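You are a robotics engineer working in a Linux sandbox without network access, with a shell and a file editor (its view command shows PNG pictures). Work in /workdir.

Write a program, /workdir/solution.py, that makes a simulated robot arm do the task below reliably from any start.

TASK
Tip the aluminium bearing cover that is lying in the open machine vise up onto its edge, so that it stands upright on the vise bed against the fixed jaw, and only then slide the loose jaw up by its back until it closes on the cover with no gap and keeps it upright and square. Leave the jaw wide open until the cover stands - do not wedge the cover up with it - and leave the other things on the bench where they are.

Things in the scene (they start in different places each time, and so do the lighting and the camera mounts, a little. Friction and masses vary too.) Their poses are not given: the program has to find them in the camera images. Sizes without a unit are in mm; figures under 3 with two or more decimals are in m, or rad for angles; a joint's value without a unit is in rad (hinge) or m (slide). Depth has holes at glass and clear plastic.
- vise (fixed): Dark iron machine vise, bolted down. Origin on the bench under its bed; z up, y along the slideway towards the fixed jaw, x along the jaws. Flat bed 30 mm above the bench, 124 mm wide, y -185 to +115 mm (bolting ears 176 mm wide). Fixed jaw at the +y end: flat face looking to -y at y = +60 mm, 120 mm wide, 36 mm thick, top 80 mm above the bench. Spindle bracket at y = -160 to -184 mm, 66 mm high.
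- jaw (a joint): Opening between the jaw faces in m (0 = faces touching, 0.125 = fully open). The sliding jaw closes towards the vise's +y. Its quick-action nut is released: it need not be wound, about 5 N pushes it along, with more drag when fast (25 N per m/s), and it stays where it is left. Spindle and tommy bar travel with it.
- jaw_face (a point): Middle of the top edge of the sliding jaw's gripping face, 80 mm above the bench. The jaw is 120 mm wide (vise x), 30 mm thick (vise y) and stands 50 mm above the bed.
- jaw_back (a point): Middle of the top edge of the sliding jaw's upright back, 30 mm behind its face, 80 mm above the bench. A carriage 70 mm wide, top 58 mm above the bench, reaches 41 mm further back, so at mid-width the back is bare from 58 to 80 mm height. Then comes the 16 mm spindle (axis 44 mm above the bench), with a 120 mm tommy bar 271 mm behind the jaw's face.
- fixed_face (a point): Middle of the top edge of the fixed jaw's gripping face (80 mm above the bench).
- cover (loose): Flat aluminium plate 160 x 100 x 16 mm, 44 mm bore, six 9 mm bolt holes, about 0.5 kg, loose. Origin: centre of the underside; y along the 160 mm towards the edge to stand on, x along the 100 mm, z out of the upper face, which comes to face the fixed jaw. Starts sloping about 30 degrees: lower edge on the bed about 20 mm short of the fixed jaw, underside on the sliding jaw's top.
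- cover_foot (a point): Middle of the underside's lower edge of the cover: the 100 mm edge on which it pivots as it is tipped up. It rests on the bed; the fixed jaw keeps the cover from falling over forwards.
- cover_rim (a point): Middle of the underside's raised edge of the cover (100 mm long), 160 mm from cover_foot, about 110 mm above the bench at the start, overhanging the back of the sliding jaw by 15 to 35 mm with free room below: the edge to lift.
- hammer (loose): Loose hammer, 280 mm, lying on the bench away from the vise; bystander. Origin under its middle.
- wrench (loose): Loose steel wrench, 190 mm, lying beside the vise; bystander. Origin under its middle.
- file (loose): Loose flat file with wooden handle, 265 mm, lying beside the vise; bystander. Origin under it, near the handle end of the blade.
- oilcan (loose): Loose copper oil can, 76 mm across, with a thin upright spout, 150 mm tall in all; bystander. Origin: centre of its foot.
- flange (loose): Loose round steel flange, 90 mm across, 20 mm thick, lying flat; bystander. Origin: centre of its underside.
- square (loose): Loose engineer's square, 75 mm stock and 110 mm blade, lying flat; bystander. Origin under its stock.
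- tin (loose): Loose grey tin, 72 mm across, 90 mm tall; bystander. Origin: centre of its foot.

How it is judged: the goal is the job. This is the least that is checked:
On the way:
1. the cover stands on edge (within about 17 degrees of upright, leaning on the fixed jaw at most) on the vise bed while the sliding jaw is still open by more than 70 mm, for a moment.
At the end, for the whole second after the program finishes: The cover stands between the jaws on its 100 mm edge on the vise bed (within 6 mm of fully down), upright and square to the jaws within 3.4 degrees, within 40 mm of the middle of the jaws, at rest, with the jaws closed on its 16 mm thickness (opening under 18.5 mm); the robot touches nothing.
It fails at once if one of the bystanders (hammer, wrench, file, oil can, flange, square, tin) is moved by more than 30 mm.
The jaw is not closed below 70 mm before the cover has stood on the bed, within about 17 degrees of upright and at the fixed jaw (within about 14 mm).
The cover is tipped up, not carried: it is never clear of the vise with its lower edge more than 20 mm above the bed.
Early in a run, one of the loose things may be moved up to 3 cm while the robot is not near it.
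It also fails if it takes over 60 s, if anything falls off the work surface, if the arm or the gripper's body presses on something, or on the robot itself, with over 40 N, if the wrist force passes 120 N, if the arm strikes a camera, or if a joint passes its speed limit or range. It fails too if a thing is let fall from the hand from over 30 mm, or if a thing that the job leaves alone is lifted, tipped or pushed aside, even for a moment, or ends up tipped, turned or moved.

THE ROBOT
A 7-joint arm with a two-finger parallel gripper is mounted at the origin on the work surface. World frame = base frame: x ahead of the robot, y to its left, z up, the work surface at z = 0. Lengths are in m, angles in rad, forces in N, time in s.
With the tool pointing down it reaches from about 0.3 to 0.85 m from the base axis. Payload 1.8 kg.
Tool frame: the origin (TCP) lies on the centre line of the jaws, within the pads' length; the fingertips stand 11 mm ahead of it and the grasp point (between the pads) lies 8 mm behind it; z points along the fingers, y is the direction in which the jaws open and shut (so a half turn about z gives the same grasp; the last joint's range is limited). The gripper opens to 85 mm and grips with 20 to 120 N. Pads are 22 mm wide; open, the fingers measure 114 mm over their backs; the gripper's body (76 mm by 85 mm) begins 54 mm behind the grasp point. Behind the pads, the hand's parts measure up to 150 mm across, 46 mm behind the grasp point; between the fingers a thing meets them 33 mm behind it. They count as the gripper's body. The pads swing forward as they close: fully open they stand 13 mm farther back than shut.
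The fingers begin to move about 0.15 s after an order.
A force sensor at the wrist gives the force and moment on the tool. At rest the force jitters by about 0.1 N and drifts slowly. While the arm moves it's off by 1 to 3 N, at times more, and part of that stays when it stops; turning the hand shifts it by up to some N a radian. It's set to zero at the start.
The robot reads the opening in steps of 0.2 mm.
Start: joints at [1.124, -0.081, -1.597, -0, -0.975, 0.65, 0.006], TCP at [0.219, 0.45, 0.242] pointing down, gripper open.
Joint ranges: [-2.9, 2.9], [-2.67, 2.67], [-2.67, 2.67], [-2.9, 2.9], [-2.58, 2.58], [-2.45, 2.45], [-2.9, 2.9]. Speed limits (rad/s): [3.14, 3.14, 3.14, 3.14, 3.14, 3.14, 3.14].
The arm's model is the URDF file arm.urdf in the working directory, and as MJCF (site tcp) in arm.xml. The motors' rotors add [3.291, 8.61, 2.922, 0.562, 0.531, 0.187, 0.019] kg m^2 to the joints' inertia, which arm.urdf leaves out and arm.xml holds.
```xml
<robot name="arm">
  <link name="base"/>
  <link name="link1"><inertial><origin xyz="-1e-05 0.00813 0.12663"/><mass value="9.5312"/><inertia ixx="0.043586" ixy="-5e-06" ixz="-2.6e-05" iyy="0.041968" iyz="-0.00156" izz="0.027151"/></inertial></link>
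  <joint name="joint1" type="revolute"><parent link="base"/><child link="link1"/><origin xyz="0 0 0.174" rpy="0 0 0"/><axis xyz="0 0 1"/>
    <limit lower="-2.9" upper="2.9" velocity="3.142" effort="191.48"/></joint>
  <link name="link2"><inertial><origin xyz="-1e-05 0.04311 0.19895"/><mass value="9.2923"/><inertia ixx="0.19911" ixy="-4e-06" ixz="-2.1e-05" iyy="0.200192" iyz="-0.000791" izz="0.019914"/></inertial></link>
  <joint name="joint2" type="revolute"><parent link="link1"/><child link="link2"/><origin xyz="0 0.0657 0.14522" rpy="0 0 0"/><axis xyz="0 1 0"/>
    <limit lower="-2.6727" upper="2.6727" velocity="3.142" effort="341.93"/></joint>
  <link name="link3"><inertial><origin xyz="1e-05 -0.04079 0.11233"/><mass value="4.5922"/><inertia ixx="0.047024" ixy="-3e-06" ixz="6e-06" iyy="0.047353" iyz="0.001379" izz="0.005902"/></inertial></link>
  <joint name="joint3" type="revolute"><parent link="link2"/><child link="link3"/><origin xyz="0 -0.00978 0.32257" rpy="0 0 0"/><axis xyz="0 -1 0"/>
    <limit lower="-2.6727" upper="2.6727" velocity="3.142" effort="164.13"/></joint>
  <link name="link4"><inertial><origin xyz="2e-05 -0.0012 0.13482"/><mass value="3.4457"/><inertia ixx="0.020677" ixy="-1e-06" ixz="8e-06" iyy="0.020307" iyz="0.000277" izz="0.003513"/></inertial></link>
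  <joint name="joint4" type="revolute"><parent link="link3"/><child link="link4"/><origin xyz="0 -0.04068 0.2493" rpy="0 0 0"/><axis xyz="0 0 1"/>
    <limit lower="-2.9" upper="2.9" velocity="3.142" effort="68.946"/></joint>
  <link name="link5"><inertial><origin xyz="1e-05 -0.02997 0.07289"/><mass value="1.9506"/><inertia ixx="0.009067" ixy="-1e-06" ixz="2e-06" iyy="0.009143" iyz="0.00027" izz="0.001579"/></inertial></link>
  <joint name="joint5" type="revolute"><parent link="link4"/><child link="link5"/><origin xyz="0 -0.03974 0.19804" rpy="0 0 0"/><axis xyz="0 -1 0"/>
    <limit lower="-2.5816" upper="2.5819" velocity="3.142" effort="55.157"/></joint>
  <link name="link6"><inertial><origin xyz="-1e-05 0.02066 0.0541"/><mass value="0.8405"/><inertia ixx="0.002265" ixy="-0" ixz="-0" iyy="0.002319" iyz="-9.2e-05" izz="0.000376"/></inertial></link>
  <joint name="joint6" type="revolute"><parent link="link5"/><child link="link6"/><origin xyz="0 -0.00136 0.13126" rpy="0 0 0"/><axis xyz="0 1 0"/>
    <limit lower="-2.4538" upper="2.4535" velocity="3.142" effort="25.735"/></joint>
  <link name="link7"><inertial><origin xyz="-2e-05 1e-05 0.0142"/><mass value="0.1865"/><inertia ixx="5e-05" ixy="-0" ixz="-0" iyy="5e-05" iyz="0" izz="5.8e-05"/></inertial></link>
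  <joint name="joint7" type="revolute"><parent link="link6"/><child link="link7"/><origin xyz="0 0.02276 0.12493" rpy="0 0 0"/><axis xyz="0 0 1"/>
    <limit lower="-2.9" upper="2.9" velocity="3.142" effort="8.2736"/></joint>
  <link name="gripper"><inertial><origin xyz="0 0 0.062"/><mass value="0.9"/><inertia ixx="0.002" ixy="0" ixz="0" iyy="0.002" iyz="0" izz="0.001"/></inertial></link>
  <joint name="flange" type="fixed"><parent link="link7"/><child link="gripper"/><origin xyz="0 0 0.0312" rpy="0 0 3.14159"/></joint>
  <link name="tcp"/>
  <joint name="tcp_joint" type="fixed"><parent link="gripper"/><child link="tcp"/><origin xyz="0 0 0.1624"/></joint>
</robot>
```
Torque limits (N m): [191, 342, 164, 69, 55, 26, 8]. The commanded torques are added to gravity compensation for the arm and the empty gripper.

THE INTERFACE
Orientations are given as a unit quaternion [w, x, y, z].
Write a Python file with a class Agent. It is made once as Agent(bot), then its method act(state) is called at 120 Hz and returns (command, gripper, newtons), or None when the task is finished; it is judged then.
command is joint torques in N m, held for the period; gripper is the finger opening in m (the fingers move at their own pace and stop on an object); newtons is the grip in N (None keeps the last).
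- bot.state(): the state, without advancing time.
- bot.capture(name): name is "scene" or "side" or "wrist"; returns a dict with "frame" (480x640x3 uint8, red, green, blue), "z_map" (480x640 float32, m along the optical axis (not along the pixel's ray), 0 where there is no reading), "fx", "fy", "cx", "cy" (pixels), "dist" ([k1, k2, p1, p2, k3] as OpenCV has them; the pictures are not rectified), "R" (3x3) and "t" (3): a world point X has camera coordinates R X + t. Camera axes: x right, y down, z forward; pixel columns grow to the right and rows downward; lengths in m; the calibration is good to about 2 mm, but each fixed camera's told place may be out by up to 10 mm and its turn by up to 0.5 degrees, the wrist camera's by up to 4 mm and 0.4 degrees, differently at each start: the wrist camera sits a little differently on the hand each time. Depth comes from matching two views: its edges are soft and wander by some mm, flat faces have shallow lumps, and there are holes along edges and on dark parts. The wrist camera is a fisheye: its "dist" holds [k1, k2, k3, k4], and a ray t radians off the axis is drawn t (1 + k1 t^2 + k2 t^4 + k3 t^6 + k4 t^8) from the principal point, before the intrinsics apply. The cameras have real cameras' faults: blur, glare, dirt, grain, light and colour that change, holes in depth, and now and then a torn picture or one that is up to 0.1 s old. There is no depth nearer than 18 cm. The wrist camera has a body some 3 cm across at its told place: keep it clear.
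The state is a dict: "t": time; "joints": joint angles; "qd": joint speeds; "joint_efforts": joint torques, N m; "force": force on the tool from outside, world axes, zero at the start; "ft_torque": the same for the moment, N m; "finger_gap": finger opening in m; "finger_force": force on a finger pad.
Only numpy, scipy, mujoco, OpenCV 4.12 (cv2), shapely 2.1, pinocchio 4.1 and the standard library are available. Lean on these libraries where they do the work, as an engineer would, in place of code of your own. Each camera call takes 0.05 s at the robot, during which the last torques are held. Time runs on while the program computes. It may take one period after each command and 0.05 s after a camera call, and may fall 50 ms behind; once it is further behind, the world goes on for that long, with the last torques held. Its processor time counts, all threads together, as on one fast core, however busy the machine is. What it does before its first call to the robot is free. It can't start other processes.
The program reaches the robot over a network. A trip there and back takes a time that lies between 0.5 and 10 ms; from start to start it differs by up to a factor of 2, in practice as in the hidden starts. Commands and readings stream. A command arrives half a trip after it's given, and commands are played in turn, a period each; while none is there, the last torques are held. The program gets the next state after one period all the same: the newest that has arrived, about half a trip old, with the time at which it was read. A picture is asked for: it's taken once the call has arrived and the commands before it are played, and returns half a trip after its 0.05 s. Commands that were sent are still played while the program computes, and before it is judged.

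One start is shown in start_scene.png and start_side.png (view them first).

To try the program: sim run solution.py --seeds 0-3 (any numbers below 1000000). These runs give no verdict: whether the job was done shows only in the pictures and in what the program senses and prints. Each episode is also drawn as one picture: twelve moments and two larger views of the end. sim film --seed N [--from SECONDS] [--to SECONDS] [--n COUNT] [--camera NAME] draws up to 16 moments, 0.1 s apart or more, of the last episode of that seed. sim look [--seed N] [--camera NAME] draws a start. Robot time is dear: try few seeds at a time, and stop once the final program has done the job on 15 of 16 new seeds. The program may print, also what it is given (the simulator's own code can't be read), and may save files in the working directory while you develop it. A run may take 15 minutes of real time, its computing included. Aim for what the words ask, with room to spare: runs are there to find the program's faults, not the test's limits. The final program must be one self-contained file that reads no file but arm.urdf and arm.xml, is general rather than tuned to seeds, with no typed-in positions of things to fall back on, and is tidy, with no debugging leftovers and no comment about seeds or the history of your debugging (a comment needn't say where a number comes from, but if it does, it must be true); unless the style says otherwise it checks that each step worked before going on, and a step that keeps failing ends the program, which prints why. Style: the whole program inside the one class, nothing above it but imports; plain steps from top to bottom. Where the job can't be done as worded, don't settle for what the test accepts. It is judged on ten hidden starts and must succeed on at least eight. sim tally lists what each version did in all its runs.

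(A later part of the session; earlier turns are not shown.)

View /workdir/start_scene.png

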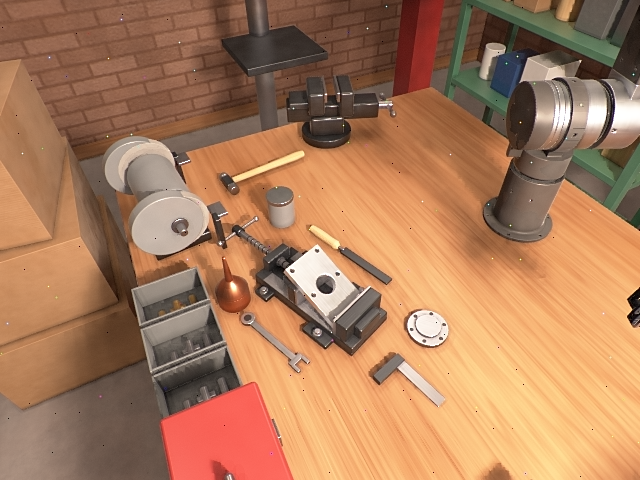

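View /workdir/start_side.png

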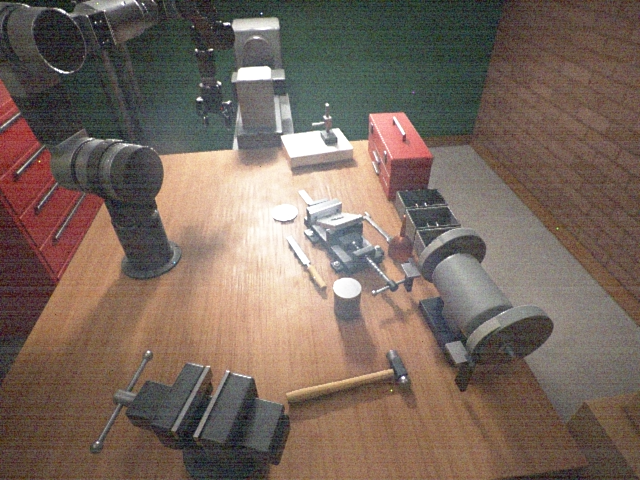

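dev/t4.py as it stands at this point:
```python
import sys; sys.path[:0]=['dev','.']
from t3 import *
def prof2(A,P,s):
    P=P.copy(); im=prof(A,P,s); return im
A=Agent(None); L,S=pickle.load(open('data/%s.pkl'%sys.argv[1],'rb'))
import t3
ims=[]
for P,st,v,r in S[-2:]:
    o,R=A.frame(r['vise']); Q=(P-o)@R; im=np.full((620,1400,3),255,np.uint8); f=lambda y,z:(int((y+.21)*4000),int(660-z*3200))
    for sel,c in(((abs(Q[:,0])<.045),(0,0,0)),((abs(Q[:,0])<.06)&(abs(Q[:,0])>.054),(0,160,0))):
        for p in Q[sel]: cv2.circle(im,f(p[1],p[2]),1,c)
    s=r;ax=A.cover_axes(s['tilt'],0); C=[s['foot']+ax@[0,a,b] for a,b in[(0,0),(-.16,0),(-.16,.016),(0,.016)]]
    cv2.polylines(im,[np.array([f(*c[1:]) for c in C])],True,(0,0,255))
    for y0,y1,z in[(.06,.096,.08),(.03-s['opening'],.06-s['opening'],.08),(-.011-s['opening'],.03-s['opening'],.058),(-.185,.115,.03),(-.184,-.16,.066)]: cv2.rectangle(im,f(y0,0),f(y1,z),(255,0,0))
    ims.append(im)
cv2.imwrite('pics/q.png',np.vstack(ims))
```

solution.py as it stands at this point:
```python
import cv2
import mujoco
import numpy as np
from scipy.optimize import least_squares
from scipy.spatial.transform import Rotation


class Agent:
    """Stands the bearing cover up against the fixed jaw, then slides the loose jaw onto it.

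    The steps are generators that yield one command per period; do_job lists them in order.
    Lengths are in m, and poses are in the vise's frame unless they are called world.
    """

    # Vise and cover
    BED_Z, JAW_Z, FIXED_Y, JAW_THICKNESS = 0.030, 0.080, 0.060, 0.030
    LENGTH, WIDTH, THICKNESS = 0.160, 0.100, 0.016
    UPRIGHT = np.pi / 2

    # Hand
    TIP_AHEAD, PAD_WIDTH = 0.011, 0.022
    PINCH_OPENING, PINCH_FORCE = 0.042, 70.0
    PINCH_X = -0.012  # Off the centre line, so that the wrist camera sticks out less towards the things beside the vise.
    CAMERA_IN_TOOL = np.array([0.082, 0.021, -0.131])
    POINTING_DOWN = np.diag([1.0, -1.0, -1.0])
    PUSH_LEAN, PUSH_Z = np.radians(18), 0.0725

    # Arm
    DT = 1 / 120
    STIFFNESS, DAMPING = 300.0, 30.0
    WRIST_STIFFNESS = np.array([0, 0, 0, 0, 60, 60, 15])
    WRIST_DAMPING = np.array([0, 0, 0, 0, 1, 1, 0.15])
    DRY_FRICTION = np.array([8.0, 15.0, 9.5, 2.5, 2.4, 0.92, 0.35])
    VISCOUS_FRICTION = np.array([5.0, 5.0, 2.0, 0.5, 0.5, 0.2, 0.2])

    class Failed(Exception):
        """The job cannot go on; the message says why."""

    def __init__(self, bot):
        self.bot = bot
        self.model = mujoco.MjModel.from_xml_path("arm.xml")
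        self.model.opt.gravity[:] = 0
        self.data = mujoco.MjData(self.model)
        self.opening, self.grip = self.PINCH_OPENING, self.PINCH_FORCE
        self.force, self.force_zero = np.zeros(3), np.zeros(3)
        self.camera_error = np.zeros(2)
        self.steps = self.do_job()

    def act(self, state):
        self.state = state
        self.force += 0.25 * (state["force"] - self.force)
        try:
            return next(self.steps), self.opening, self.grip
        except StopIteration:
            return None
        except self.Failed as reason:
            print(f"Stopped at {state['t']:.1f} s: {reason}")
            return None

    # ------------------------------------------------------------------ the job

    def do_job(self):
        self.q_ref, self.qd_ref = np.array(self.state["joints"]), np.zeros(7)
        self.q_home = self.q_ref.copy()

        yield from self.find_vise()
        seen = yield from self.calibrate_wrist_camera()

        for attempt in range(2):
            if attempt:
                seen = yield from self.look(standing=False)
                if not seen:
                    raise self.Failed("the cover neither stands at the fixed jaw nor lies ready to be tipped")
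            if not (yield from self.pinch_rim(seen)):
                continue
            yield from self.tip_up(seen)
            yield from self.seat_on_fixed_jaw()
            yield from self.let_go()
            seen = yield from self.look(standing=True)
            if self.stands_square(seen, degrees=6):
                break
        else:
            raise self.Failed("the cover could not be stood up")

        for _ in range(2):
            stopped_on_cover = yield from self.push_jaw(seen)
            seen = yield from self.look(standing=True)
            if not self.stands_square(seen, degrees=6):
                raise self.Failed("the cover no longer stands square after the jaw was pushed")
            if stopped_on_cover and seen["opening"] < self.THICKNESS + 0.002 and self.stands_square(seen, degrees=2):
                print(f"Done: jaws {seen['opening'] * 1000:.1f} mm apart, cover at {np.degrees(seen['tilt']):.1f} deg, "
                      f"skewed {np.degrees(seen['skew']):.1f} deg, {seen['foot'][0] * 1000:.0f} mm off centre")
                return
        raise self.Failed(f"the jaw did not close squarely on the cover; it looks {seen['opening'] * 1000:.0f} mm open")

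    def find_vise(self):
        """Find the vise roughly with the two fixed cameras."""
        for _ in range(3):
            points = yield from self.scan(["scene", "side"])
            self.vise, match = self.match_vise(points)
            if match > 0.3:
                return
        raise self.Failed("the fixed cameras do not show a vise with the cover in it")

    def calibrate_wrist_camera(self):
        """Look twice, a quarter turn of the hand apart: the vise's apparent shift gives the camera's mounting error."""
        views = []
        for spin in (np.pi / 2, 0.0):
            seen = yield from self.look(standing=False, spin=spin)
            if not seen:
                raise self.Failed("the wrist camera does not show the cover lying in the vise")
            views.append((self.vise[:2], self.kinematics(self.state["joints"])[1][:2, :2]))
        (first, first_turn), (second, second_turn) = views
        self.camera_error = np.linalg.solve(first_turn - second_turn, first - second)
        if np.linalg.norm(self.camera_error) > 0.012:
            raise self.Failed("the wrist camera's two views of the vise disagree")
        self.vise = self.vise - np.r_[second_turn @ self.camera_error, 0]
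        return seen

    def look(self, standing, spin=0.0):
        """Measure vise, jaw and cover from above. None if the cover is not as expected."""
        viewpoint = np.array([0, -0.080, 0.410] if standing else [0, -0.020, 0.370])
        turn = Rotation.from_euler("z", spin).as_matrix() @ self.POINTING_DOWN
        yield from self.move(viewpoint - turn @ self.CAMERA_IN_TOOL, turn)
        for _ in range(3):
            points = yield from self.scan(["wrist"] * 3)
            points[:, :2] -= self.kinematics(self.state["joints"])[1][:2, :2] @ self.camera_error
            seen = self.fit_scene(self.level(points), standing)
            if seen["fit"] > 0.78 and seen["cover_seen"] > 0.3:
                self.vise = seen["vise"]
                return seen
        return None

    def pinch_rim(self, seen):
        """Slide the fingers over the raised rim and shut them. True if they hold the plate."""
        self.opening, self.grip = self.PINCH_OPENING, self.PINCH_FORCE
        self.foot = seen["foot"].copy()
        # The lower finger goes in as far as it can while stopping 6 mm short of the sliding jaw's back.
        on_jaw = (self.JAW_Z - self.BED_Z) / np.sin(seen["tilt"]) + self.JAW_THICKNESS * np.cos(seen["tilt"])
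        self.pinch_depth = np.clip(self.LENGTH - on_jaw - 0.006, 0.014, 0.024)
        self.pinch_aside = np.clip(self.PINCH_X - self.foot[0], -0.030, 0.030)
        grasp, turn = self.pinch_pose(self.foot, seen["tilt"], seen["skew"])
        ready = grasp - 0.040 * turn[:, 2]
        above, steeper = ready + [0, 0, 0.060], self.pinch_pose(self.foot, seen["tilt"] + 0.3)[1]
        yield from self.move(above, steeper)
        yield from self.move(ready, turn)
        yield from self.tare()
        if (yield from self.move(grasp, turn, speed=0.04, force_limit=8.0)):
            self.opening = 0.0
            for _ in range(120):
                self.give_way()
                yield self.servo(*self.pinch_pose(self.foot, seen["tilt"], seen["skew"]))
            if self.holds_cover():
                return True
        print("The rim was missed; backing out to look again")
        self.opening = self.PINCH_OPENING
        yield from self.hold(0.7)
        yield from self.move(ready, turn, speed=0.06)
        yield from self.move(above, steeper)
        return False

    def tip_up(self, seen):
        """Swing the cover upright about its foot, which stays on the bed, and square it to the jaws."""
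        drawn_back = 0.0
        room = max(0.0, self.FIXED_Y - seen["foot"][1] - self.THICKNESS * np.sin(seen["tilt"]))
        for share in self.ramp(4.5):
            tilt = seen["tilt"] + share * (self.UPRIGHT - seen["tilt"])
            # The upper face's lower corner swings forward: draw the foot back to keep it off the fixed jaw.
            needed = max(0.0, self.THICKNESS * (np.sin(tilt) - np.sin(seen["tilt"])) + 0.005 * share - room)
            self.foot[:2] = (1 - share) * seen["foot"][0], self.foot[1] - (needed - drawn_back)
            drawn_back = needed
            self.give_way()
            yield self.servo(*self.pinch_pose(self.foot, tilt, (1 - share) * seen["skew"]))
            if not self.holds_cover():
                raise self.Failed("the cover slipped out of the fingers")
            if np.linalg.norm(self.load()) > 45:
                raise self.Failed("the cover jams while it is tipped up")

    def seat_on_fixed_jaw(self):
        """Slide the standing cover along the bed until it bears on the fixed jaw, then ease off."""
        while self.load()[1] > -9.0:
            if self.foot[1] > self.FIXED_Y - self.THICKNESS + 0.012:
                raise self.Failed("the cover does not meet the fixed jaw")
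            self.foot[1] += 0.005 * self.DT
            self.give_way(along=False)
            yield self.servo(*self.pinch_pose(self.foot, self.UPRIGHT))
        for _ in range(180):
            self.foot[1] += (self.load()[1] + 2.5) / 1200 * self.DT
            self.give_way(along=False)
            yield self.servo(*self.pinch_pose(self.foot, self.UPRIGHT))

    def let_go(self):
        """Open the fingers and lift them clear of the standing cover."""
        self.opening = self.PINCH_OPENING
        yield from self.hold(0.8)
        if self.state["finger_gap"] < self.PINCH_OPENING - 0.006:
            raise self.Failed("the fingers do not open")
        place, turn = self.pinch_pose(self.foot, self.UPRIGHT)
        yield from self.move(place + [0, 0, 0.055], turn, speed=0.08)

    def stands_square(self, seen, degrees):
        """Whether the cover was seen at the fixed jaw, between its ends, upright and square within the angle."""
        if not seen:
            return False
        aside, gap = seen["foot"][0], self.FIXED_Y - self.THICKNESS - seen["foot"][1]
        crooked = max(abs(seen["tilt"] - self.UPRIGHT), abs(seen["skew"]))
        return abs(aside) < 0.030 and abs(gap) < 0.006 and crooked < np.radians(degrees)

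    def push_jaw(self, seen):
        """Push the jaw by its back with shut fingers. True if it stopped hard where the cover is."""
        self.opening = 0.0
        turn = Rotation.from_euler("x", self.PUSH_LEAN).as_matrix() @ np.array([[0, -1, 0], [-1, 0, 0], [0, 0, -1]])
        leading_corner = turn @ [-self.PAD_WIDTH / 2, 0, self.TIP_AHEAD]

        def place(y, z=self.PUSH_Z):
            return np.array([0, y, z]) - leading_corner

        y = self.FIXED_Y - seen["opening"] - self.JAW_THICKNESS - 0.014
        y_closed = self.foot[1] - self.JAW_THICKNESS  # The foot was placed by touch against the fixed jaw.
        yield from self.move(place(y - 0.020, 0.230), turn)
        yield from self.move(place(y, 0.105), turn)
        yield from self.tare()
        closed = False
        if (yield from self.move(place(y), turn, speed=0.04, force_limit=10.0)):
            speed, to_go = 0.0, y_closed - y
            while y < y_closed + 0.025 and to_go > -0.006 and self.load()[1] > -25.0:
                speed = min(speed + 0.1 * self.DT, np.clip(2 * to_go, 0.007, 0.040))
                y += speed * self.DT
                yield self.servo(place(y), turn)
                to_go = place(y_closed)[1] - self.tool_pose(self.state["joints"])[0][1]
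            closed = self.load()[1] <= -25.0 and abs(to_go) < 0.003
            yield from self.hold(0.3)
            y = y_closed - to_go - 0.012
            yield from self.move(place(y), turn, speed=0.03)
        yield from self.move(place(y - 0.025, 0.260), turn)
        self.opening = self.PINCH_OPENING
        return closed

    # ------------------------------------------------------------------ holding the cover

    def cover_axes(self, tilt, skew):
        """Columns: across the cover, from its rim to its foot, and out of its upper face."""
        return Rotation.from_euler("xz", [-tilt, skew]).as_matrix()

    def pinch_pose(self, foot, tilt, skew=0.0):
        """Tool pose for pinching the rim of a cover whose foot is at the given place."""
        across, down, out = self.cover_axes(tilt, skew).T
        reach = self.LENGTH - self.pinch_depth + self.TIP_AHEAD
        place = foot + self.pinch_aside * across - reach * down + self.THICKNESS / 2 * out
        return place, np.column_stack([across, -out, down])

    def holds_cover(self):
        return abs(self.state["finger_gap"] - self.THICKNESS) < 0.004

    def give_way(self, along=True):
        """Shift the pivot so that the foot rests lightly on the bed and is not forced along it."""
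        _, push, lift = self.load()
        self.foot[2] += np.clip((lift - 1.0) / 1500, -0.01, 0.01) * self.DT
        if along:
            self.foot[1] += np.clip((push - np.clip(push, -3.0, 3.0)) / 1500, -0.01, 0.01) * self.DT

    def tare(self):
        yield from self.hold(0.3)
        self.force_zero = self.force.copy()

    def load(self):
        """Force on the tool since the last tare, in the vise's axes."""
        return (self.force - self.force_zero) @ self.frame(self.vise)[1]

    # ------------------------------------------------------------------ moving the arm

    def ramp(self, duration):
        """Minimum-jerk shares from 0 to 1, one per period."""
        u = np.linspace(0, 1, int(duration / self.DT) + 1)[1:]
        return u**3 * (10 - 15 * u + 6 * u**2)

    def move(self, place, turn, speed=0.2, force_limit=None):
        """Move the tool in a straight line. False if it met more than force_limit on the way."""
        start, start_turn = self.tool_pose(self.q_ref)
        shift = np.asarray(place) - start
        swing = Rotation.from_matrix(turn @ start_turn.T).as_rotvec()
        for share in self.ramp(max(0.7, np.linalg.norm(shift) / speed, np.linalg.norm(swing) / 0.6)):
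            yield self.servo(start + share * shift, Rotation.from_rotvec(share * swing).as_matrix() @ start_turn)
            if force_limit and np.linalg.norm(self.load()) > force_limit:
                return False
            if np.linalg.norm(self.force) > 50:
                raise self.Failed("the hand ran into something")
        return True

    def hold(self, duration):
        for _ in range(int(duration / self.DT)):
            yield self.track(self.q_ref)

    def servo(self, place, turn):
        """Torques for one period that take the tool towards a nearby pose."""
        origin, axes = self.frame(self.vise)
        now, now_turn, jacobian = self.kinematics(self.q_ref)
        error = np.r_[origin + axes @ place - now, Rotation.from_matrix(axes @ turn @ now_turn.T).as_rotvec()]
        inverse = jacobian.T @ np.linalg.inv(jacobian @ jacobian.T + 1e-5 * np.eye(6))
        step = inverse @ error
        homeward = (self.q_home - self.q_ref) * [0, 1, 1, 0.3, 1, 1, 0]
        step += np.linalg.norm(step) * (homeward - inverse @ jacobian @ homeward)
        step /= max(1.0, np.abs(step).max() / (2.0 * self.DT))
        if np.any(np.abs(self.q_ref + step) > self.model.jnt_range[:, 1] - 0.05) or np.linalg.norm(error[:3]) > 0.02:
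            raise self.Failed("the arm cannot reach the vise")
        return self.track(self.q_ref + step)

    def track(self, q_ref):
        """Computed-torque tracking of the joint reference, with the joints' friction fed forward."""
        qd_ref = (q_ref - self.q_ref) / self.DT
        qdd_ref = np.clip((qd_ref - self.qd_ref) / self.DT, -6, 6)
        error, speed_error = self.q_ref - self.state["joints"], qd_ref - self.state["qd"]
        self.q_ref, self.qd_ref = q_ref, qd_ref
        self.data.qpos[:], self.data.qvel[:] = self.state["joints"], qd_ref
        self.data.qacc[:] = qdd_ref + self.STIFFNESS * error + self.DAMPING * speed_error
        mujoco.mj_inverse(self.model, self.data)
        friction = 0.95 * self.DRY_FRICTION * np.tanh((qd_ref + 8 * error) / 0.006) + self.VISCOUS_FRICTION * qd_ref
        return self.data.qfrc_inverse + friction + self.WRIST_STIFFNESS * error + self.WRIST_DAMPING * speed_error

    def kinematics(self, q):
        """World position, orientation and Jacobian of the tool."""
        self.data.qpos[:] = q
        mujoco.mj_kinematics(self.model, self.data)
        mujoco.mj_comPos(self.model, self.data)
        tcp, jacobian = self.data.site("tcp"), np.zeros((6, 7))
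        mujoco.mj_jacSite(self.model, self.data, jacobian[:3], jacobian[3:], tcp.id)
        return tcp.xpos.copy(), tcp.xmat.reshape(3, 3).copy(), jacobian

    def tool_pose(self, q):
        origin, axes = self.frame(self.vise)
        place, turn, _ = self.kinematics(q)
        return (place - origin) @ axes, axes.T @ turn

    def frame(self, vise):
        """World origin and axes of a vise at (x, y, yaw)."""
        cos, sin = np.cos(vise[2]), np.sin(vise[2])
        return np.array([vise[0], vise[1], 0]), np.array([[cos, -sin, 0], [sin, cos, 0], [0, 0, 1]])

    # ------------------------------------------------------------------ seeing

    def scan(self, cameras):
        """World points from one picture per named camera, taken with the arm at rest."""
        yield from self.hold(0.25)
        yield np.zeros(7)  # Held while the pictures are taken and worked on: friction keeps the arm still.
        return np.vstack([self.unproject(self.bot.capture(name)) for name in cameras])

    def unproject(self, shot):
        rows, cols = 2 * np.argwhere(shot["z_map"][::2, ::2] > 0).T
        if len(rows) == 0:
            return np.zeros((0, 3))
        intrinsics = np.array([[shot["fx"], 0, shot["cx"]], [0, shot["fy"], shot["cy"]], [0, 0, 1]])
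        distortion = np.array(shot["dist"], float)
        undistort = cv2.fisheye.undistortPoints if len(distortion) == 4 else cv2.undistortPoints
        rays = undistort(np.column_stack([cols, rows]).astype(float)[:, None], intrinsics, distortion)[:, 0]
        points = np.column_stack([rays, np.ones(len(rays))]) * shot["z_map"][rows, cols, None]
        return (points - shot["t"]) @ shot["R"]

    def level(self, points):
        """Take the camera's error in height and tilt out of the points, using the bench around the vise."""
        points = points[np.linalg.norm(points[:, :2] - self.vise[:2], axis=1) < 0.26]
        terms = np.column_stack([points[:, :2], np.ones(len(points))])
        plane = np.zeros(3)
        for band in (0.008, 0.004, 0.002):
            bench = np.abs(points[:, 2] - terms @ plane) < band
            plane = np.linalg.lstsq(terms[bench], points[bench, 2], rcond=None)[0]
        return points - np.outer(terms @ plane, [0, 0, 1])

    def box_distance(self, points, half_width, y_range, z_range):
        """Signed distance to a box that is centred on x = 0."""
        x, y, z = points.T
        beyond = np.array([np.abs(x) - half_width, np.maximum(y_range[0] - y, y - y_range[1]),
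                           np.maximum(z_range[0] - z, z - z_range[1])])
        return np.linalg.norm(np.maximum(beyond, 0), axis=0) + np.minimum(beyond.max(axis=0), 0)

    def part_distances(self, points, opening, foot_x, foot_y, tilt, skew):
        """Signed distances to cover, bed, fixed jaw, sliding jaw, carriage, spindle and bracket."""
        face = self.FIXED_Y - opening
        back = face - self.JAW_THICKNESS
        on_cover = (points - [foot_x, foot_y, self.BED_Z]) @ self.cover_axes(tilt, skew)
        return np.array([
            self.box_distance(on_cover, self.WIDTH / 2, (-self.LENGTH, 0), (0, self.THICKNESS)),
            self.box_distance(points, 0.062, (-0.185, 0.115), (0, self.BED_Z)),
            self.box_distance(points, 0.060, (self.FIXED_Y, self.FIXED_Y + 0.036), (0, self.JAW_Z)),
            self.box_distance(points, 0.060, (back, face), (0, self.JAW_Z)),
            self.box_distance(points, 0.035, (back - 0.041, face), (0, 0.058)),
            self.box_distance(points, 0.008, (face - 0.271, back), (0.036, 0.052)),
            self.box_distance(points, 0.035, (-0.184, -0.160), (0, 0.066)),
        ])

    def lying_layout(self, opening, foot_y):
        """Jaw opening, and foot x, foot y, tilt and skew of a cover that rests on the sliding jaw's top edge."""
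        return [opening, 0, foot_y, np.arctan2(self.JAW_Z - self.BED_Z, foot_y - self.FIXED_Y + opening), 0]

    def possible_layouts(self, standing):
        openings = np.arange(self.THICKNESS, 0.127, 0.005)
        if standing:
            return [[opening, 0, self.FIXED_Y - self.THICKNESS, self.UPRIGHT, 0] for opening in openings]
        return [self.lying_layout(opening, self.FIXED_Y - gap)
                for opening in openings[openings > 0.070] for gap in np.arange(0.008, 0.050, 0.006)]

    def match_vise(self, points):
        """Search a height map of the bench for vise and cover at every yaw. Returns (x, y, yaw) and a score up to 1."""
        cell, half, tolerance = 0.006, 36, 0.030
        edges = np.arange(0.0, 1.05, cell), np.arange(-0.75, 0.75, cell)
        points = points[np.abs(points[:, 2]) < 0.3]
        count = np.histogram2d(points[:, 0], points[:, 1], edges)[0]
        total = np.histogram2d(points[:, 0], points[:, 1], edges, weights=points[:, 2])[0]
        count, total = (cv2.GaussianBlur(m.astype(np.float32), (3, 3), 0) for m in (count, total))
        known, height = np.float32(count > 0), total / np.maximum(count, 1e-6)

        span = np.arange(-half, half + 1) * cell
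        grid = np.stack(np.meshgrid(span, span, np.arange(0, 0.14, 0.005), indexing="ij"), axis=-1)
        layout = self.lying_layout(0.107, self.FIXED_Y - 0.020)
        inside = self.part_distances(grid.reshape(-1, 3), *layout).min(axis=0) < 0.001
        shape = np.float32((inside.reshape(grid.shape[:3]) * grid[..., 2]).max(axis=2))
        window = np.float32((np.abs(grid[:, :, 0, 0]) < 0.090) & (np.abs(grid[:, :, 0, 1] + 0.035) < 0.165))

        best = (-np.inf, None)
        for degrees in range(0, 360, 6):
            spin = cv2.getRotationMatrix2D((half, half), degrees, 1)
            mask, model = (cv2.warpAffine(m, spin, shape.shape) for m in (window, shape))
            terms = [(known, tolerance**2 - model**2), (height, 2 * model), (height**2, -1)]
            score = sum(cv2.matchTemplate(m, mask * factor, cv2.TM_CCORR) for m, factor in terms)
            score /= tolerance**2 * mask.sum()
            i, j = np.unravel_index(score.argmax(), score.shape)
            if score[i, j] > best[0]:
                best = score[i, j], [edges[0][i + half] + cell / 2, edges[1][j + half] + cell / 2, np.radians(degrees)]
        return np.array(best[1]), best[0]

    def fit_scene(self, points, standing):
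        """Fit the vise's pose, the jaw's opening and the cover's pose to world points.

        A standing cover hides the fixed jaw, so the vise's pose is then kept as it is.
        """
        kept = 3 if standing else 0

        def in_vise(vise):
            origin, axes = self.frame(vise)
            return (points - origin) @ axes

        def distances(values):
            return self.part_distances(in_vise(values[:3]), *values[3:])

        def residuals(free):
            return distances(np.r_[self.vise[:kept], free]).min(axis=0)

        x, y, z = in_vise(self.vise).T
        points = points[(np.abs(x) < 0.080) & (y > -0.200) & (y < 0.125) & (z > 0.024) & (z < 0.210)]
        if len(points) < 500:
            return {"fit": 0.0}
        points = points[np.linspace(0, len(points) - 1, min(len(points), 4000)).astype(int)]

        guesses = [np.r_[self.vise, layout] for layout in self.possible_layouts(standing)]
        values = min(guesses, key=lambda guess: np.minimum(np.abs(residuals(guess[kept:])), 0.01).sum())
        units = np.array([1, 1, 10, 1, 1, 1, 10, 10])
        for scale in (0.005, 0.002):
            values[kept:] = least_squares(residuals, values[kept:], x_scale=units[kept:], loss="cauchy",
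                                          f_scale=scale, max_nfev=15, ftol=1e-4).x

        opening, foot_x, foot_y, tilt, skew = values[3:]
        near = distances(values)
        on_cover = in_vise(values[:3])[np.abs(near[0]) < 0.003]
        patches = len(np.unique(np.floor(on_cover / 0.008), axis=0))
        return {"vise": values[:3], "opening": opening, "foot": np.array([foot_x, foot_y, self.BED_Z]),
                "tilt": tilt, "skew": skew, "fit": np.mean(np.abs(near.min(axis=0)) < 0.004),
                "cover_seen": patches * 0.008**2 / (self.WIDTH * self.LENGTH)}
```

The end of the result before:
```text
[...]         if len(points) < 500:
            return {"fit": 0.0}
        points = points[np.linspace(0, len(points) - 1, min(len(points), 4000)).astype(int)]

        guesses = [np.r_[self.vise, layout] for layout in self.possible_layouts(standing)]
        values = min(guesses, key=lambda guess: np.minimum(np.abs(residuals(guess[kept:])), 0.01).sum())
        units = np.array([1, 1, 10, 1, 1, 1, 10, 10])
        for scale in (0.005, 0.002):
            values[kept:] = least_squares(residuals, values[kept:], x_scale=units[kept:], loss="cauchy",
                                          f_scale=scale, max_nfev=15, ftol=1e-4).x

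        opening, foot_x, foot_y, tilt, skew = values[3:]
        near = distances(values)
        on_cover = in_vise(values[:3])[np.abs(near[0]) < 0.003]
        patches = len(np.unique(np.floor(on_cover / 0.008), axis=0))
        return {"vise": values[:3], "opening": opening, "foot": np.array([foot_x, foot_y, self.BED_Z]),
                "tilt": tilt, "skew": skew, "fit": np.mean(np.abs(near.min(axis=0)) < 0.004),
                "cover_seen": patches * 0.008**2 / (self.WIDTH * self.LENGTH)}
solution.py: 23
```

```bash
cd /workdir; python - <<'E'
s=open('solution.py').read()
def rep(a,b):
    global s
    assert s.count(a)==1,a
    s=s.replace(a,b)
rep('seen["cover_seen"] > 0.3:','seen["cover_seen"] > 0.3 and (seen["tilt"] > np.radians(60)) == standing:')
rep("""        self.opening, self.grip = self.PINCH_OPENING, self.PINCH_FORCE
        self.force,""","""        self.opening = self.PINCH_OPENING
        self.force,""")
rep("""        self.opening, self.grip = self.PINCH_OPENING, self.PINCH_FORCE
        self.foot""","""        self.foot""")
rep("self.opening, self.grip\n","self.opening, self.GRIP_FORCE\n")
rep("PINCH_OPENING, PINCH_FORCE = ","PINCH_OPENING, GRIP_FORCE = ")
rep("# Off the centre line, so that the wrist camera sticks out less towards the things beside the vise.","# Off centre, so that the wrist camera sticks out less towards the things beside the vise.")
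open('solution.py','w').write(s)
E
cat solution.py dev/tail.py > dev/forced.py; cat >> dev/forced.py <<'E'
B2=Agent
class Agent(B2):
    n=0; m=0
    def pinch_rim(s,seen):
        s.n+=1
        if s.n==1: seen=dict(seen,foot=seen['foot']+[0,-.026,.013])
        return (yield from super().pinch_rim(seen))
    def push_jaw(s,seen):
        s.m+=1; f=s.foot.copy()
        if s.m==1: s.foot[1]-=.03
        r=yield from super().push_jaw(seen); s.foot=f; return r
E
sim run dev/forced.py --seeds 26
```

```text
seed 26: ran (58.01 s, 0.25 s of it while the program computed)
  peaks (forces smoothed over 0.04 s; joint_speed as a share of its limit): {'wrist_N': 27.34, 'joint_speed': 0.41}
  printed:
    3.9 {'vise': [0.5496, -0.0031, 0.1626], 'opening': 0.1108, 'foot': [0.0004, 0.0522, 0.03], 'tilt': 0.4671, 'skew': -0.0004, 'fit': 0.94, 'cover_seen': 1.464}
    7.0 {'vise': [0.5445, 0.0028, 0.1625], 'opening': 0.1134, 'foot': [0.0001, 0.0525, 0.03], 'tilt': 0.4649, 'skew': -0.0009, 'fit': 0.9368, 'cover_seen': 1.52}
    The rim was missed; backing out to look again
    15.3 {'vise': [0.5493, 0.0023, 0.1684], 'opening': 0.1117, 'foot': [0.002, 0.0523, 0.03], 'tilt': 0.4656, 'skew': -0.0069, 'fit': 0.9365, 'cover_seen': 1.52}
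    27.8 seated [0.     0.0443 0.0307] [ 0.5 -3.6  0.7] depth 0.0158 camerr [-0.0052 -0.0014]
    30.3 {'vise': [0.5493, 0.0023, 0.1684], 'opening': 0.107, 'foot': [0.0007, 0.0425, 0.03], 'tilt': 1.5731, 'skew': -0.0052, 'fit': 0.9712, 'cover_seen': 1.176}
    43.7 {'vise': [0.5493, 0.0023, 0.1684], 'opening': 0.0398, 'foot': [0.0013, 0.0425, 0.03], 'tilt': 1.5737, 'skew': -0.0047, 'fit': 0.9695, 'cover_seen': 1.096}
    stall: corner y 0.0149 [ -7.2 -25.2   8. ]
    56.6 {'vise': [0.5493, 0.0023, 0.1684], 'opening': 0.0161, 'foot': [0.0008, 0.043, 0.03], 'tilt': 1.5755, 'skew': -0.0041, 'fit': 0.972, 'cover_seen': 0.852}
    Done: jaws 16.1 mm apart, cover at 90.3 deg, skewed -0.2 deg, 1 mm off centre
    log r_0.549_0.002
seed 26 drawn, picture: /workdir/pics/film_31_26.png
1 run
```

```bash
cd /workdir; sim run solution.py --seeds 100-107
```

```text
seed 100: ran (37.24 s, 0.07 s of it while the program computed)
  peaks (forces smoothed over 0.04 s; joint_speed as a share of its limit): {'wrist_N': 28.19, 'joint_speed': 0.48}
  printed:
    Done: jaws 16.0 mm apart, cover at 89.6 deg, skewed -0.0 deg, -2 mm off centre
seed 101: ran (37.68 s, 0.16 s of it while the program computed)
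  peaks (forces smoothed over 0.04 s; joint_speed as a share of its limit): {'wrist_N': 28.34, 'joint_speed': 0.39}
  printed:
    Done: jaws 16.8 mm apart, cover at 90.2 deg, skewed 0.3 deg, 0 mm off centre
seed 102: ran (37.21 s, 0.17 s of it while the program computed)
  peaks (forces smoothed over 0.04 s; joint_speed as a share of its limit): {'wrist_N': 28.74, 'joint_speed': 0.46}
  printed:
    Done: jaws 16.2 mm apart, cover at 90.2 deg, skewed -0.4 deg, -1 mm off centre
seed 103: ran (37.96 s, 0.15 s of it while the program computed)
  peaks (forces smoothed over 0.04 s; joint_speed as a share of its limit): {'wrist_N': 27.17, 'joint_speed': 0.43}
  printed:
    Done: jaws 16.1 mm apart, cover at 89.6 deg, skewed -0.2 deg, 0 mm off centre
seed 104: ran (37.19 s, 0.22 s of it while the program computed)
  peaks (forces smoothed over 0.04 s; joint_speed as a share of its limit): {'wrist_N': 26.73, 'joint_speed': 0.46}
  printed:
    Done: jaws 15.9 mm apart, cover at 89.8 deg, skewed 0.3 deg, 0 mm off centre
seed 105: ran (37.19 s, 0.12 s of it while the program computed)
  peaks (forces smoothed over 0.04 s; joint_speed as a share of its limit): {'wrist_N': 28.38, 'joint_speed': 0.4}
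  printed:
    Done: jaws 16.0 mm apart, cover at 89.8 deg, skewed -0.4 deg, -1 mm off centre
seed 106: ran (38.06 s, 0.12 s of it while the program computed)
  peaks (forces smoothed over 0.04 s; joint_speed as a share of its limit): {'wrist_N': 27.68, 'joint_speed': 0.39}
  printed:
    Done: jaws 16.6 mm apart, cover at 90.1 deg, skewed -0.2 deg, -2 mm off centre
seed 107: ran (37.6 s, 0.18 s of it while the program computed)
  peaks (forces smoothed over 0.04 s; joint_speed as a share of its limit): {'wrist_N': 27.62, 'joint_speed': 0.4}
  printed:
    Done: jaws 15.8 mm apart, cover at 89.7 deg, skewed -0.1 deg, 0 mm off centre
seed 100 drawn, picture: /workdir/pics/film_39_100.png
seed 101 drawn, picture: /workdir/pics/film_39_101.png
seed 102 drawn, picture: /workdir/pics/film_39_102.png
seed 103 drawn, picture: /workdir/pics/film_39_103.png
seed 104 drawn, picture: /workdir/pics/film_39_104.png
seed 105 drawn, picture: /workdir/pics/film_39_105.png
seed 106 drawn, picture: /workdir/pics/film_39_106.png
seed 107 drawn, picture: /workdir/pics/film_39_107.png
8 run
```

```bash
cd /workdir; sim run solution.py --seeds 108-115 | grep -v drawn; sim film --seed 103 --from 9 --to 21 --n 12 --camera side; ls pics | grep film | tail -30
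```

```text
seed 108: ran (37.22 s, 0.16 s of it while the program computed)
  peaks (forces smoothed over 0.04 s; joint_speed as a share of its limit): {'wrist_N': 27.7, 'joint_speed': 0.4}
  printed:
    Done: jaws 15.9 mm apart, cover at 90.0 deg, skewed -0.2 deg, -0 mm off centre
seed 109: ran (36.82 s, 0.13 s of it while the program computed)
  peaks (forces smoothed over 0.04 s; joint_speed as a share of its limit): {'wrist_N': 28.47, 'joint_speed': 0.45}
  printed:
    Done: jaws 16.5 mm apart, cover at 89.9 deg, skewed -0.4 deg, 0 mm off centre
seed 110: ran (37.58 s, 0.11 s of it while the program computed)
  peaks (forces smoothed over 0.04 s; joint_speed as a share of its limit): {'wrist_N': 28.01, 'joint_speed': 0.4}
  printed:
    Done: jaws 16.0 mm apart, cover at 90.0 deg, skewed -0.4 deg, -0 mm off centre
seed 111: ran (37.56 s, 0.16 s of it while the program computed)
  peaks (forces smoothed over 0.04 s; joint_speed as a share of its limit): {'wrist_N': 26.66, 'joint_speed': 0.41}
  printed:
    Done: jaws 16.2 mm apart, cover at 90.0 deg, skewed -0.2 deg, -1 mm off centre
seed 112: ran (36.46 s)
  peaks (forces smoothed over 0.04 s; joint_speed as a share of its limit): {'wrist_N': 29.82, 'joint_speed': 0.56}
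  printed:
    Done: jaws 15.9 mm apart, cover at 89.8 deg, skewed 0.4 deg, -2 mm off centre
seed 113: ran (37.65 s, 0.1 s of it while the program computed)
  peaks (forces smoothed over 0.04 s; joint_speed as a share of its limit): {'wrist_N': 28.46, 'joint_speed': 0.41}
  printed:
    Done: jaws 16.4 mm apart, cover at 90.3 deg, skewed -0.0 deg, 1 mm off centre
seed 114: ran (37.9 s, 0.05 s of it while the program computed)
  peaks (forces smoothed over 0.04 s; joint_speed as a share of its limit): {'wrist_N': 27.15, 'joint_speed': 0.4}
  printed:
    Done: jaws 15.9 mm apart, cover at 89.9 deg, skewed 0.8 deg, 1 mm off centre
seed 115: ran (37.49 s, 0.12 s of it while the program computed)
  peaks (forces smoothed over 0.04 s; joint_speed as a share of its limit): {'wrist_N': 27.72, 'joint_speed': 0.4}
  printed:
    Done: jaws 16.4 mm apart, cover at 90.1 deg, skewed 0.1 deg, -1 mm off centre
8 run
picture: /workdir/pics/part_0_103.png
film_23_27.png
film_23_28.png
film_23_29.png
film_24_1.png
film_25_1.png
film_27_13.png
film_27_14.png
film_30_15.png
film_30_16.png
film_30_17.png
film_31_26.png
film_39_100.png
film_39_101.png
film_39_102.png
film_39_103.png
film_39_104.png
film_39_105.png
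film_39_106.png
film_39_107.png
film_3_1.png
film_3_2.png
film_3_3.png
film_47_108.png
film_47_109.png
film_47_110.png
film_47_111.png
film_47_112.png
film_47_113.png
film_47_114.png
film_47_115.png
```

```bash
cd /workdir; python - <<'E'
import cv2,glob,numpy as np
T=[]
for f in sorted(glob.glob('pics/film_39_*')+glob.glob('pics/film_47_*')):
    im=cv2.imread(f); a=im[50:225,60:240]; b=im[500:675,960:1140]
    t=cv2.resize(np.hstack([a,b,np.clip(cv2.absdiff(a,b).astype(int)*3,0,255).astype('u1')]),None,fx=1.2,fy=1.2); cv2.putText(t,f[-7:-4],(2,14),0,.5,(0,255,255)); T.append(t)
T+=[T[0]*0]*2
cv2.imwrite('pics/q.png',np.vstack([np.hstack(T[i:i+3]) for i in range(0,18,3)]))
E
sim tally solution.py
```

View /workdir/pics/q.png

View /workdir/pics/part_0_103.png

```text
version 1, dev/probe.py: 3 runs, on seeds 1-3; peak wrist force 2 N, highest fall 0 mm, largest shift of a thing to be left alone 0 mm
version 2, dev/survey.py: 20 runs, on seeds 10-29; peak wrist force 2 N, highest fall 0 mm, largest shift of a thing to be left alone 0 mm
version 3, dev/logged.py: 1 runs, on seeds 1; peak wrist force 29 N, highest fall 0 mm, largest shift of a thing to be left alone 0 mm
version 4, dev/logged.py: 3 runs, on seeds 1,13-14; peak wrist force 28 N, highest fall 0 mm, largest shift of a thing to be left alone 0 mm
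version 5, dev/logged.py: 3 runs, on seeds 15-17; peak wrist force 28 N, highest fall 0 mm, largest shift of a thing to be left alone 0 mm
version 6, dev/forced.py: 1 runs, on seeds 26; peak wrist force 27 N, highest fall 0 mm, largest shift of a thing to be left alone 0 mm
version 7, solution.py as it stands: 16 runs, on seeds 100-115; peak wrist force 30 N, highest fall 0 mm, largest shift of a thing to be left alone 0 mm
```

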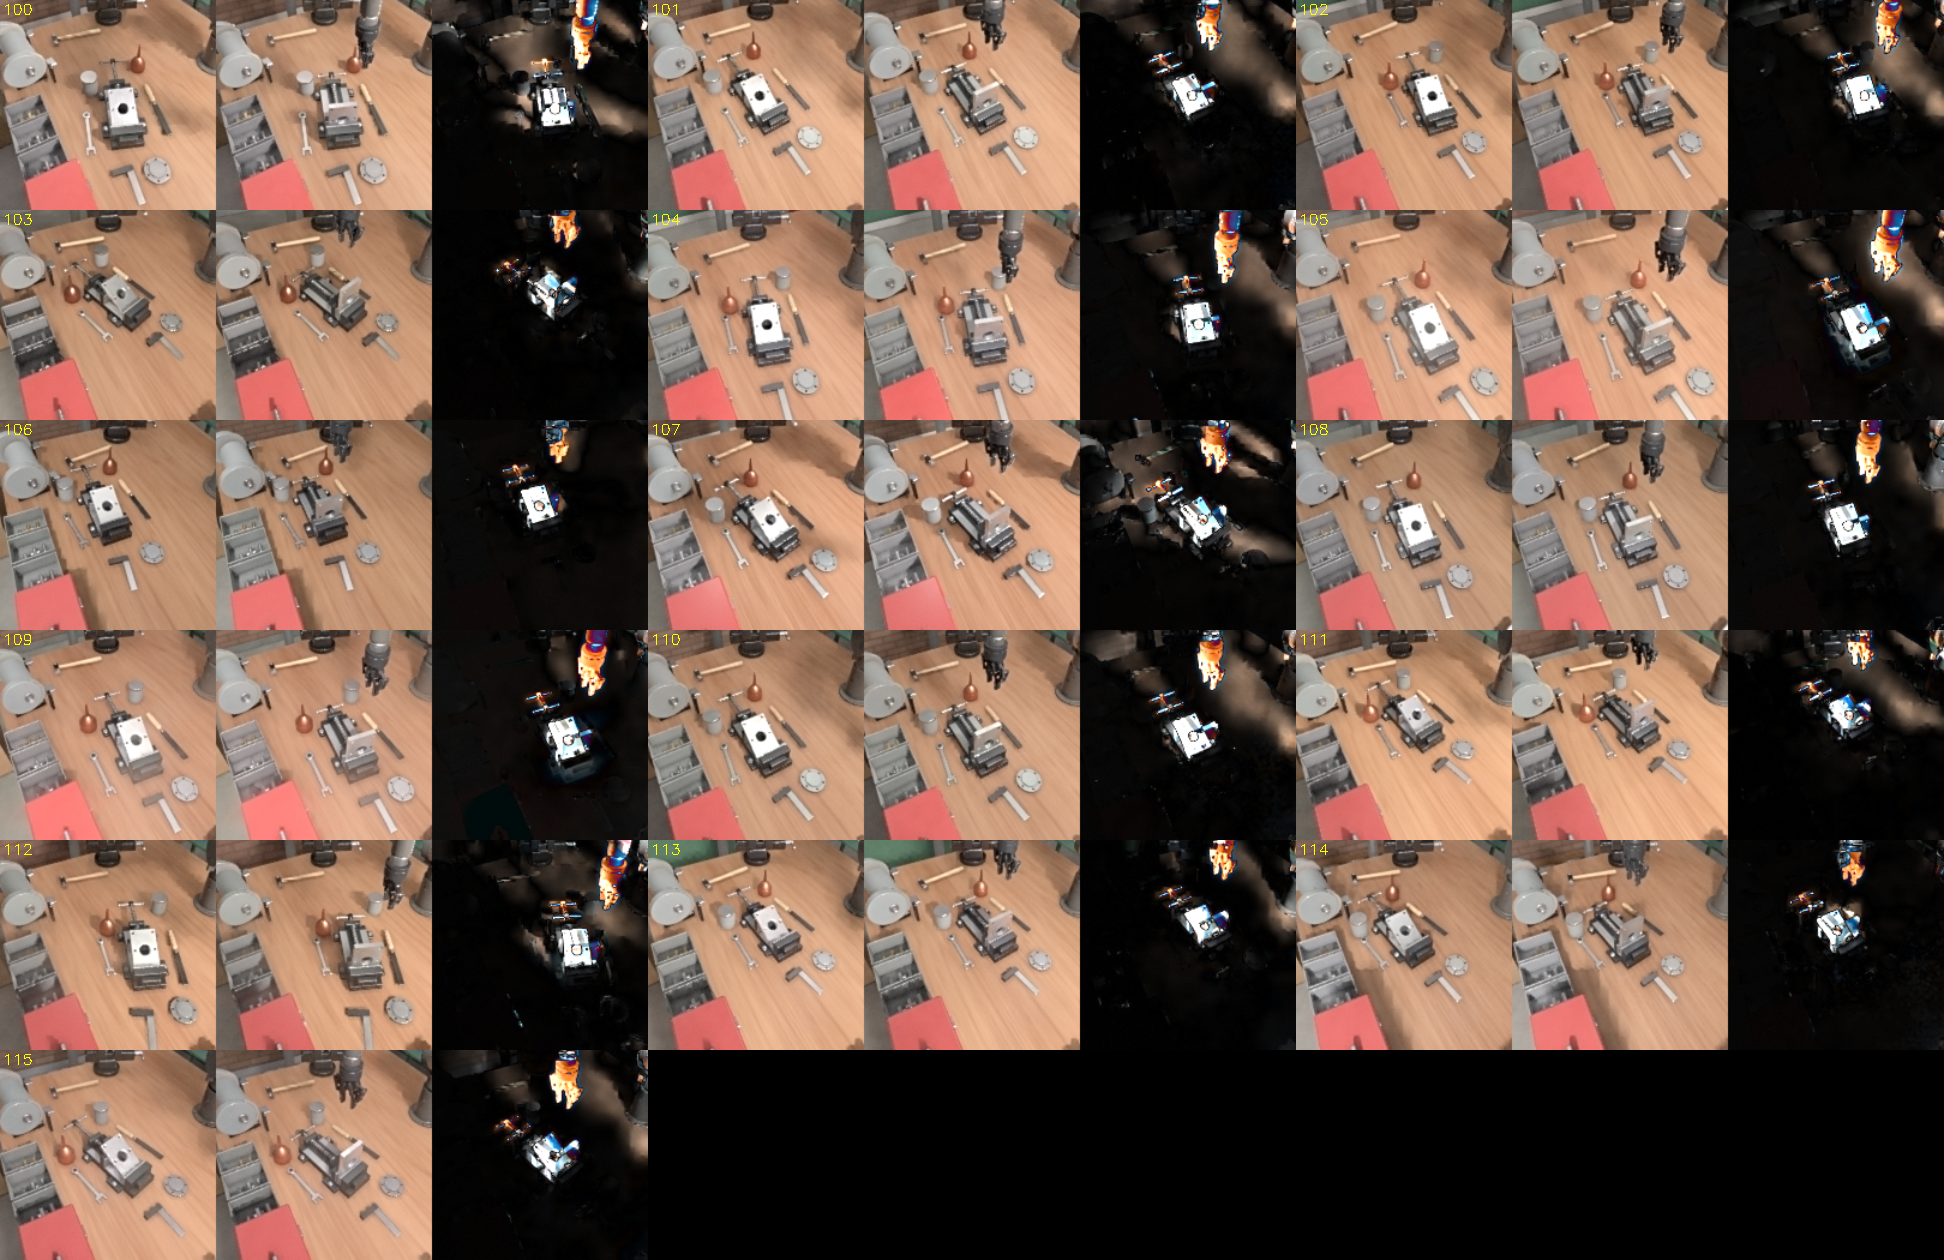

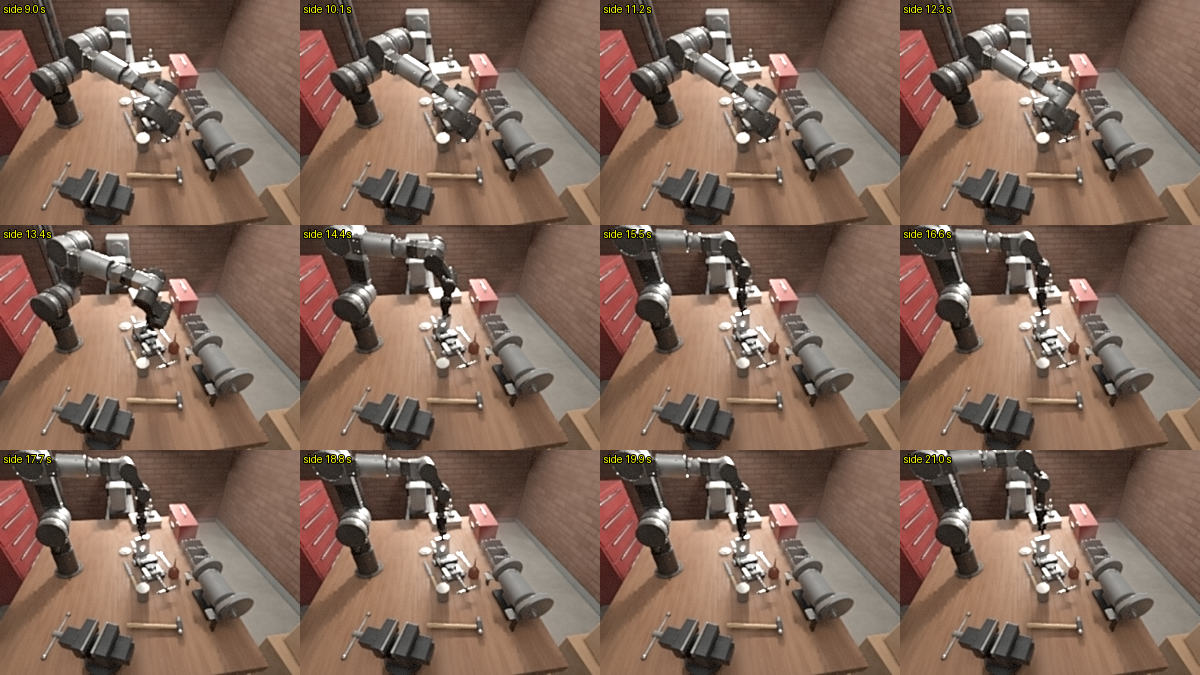

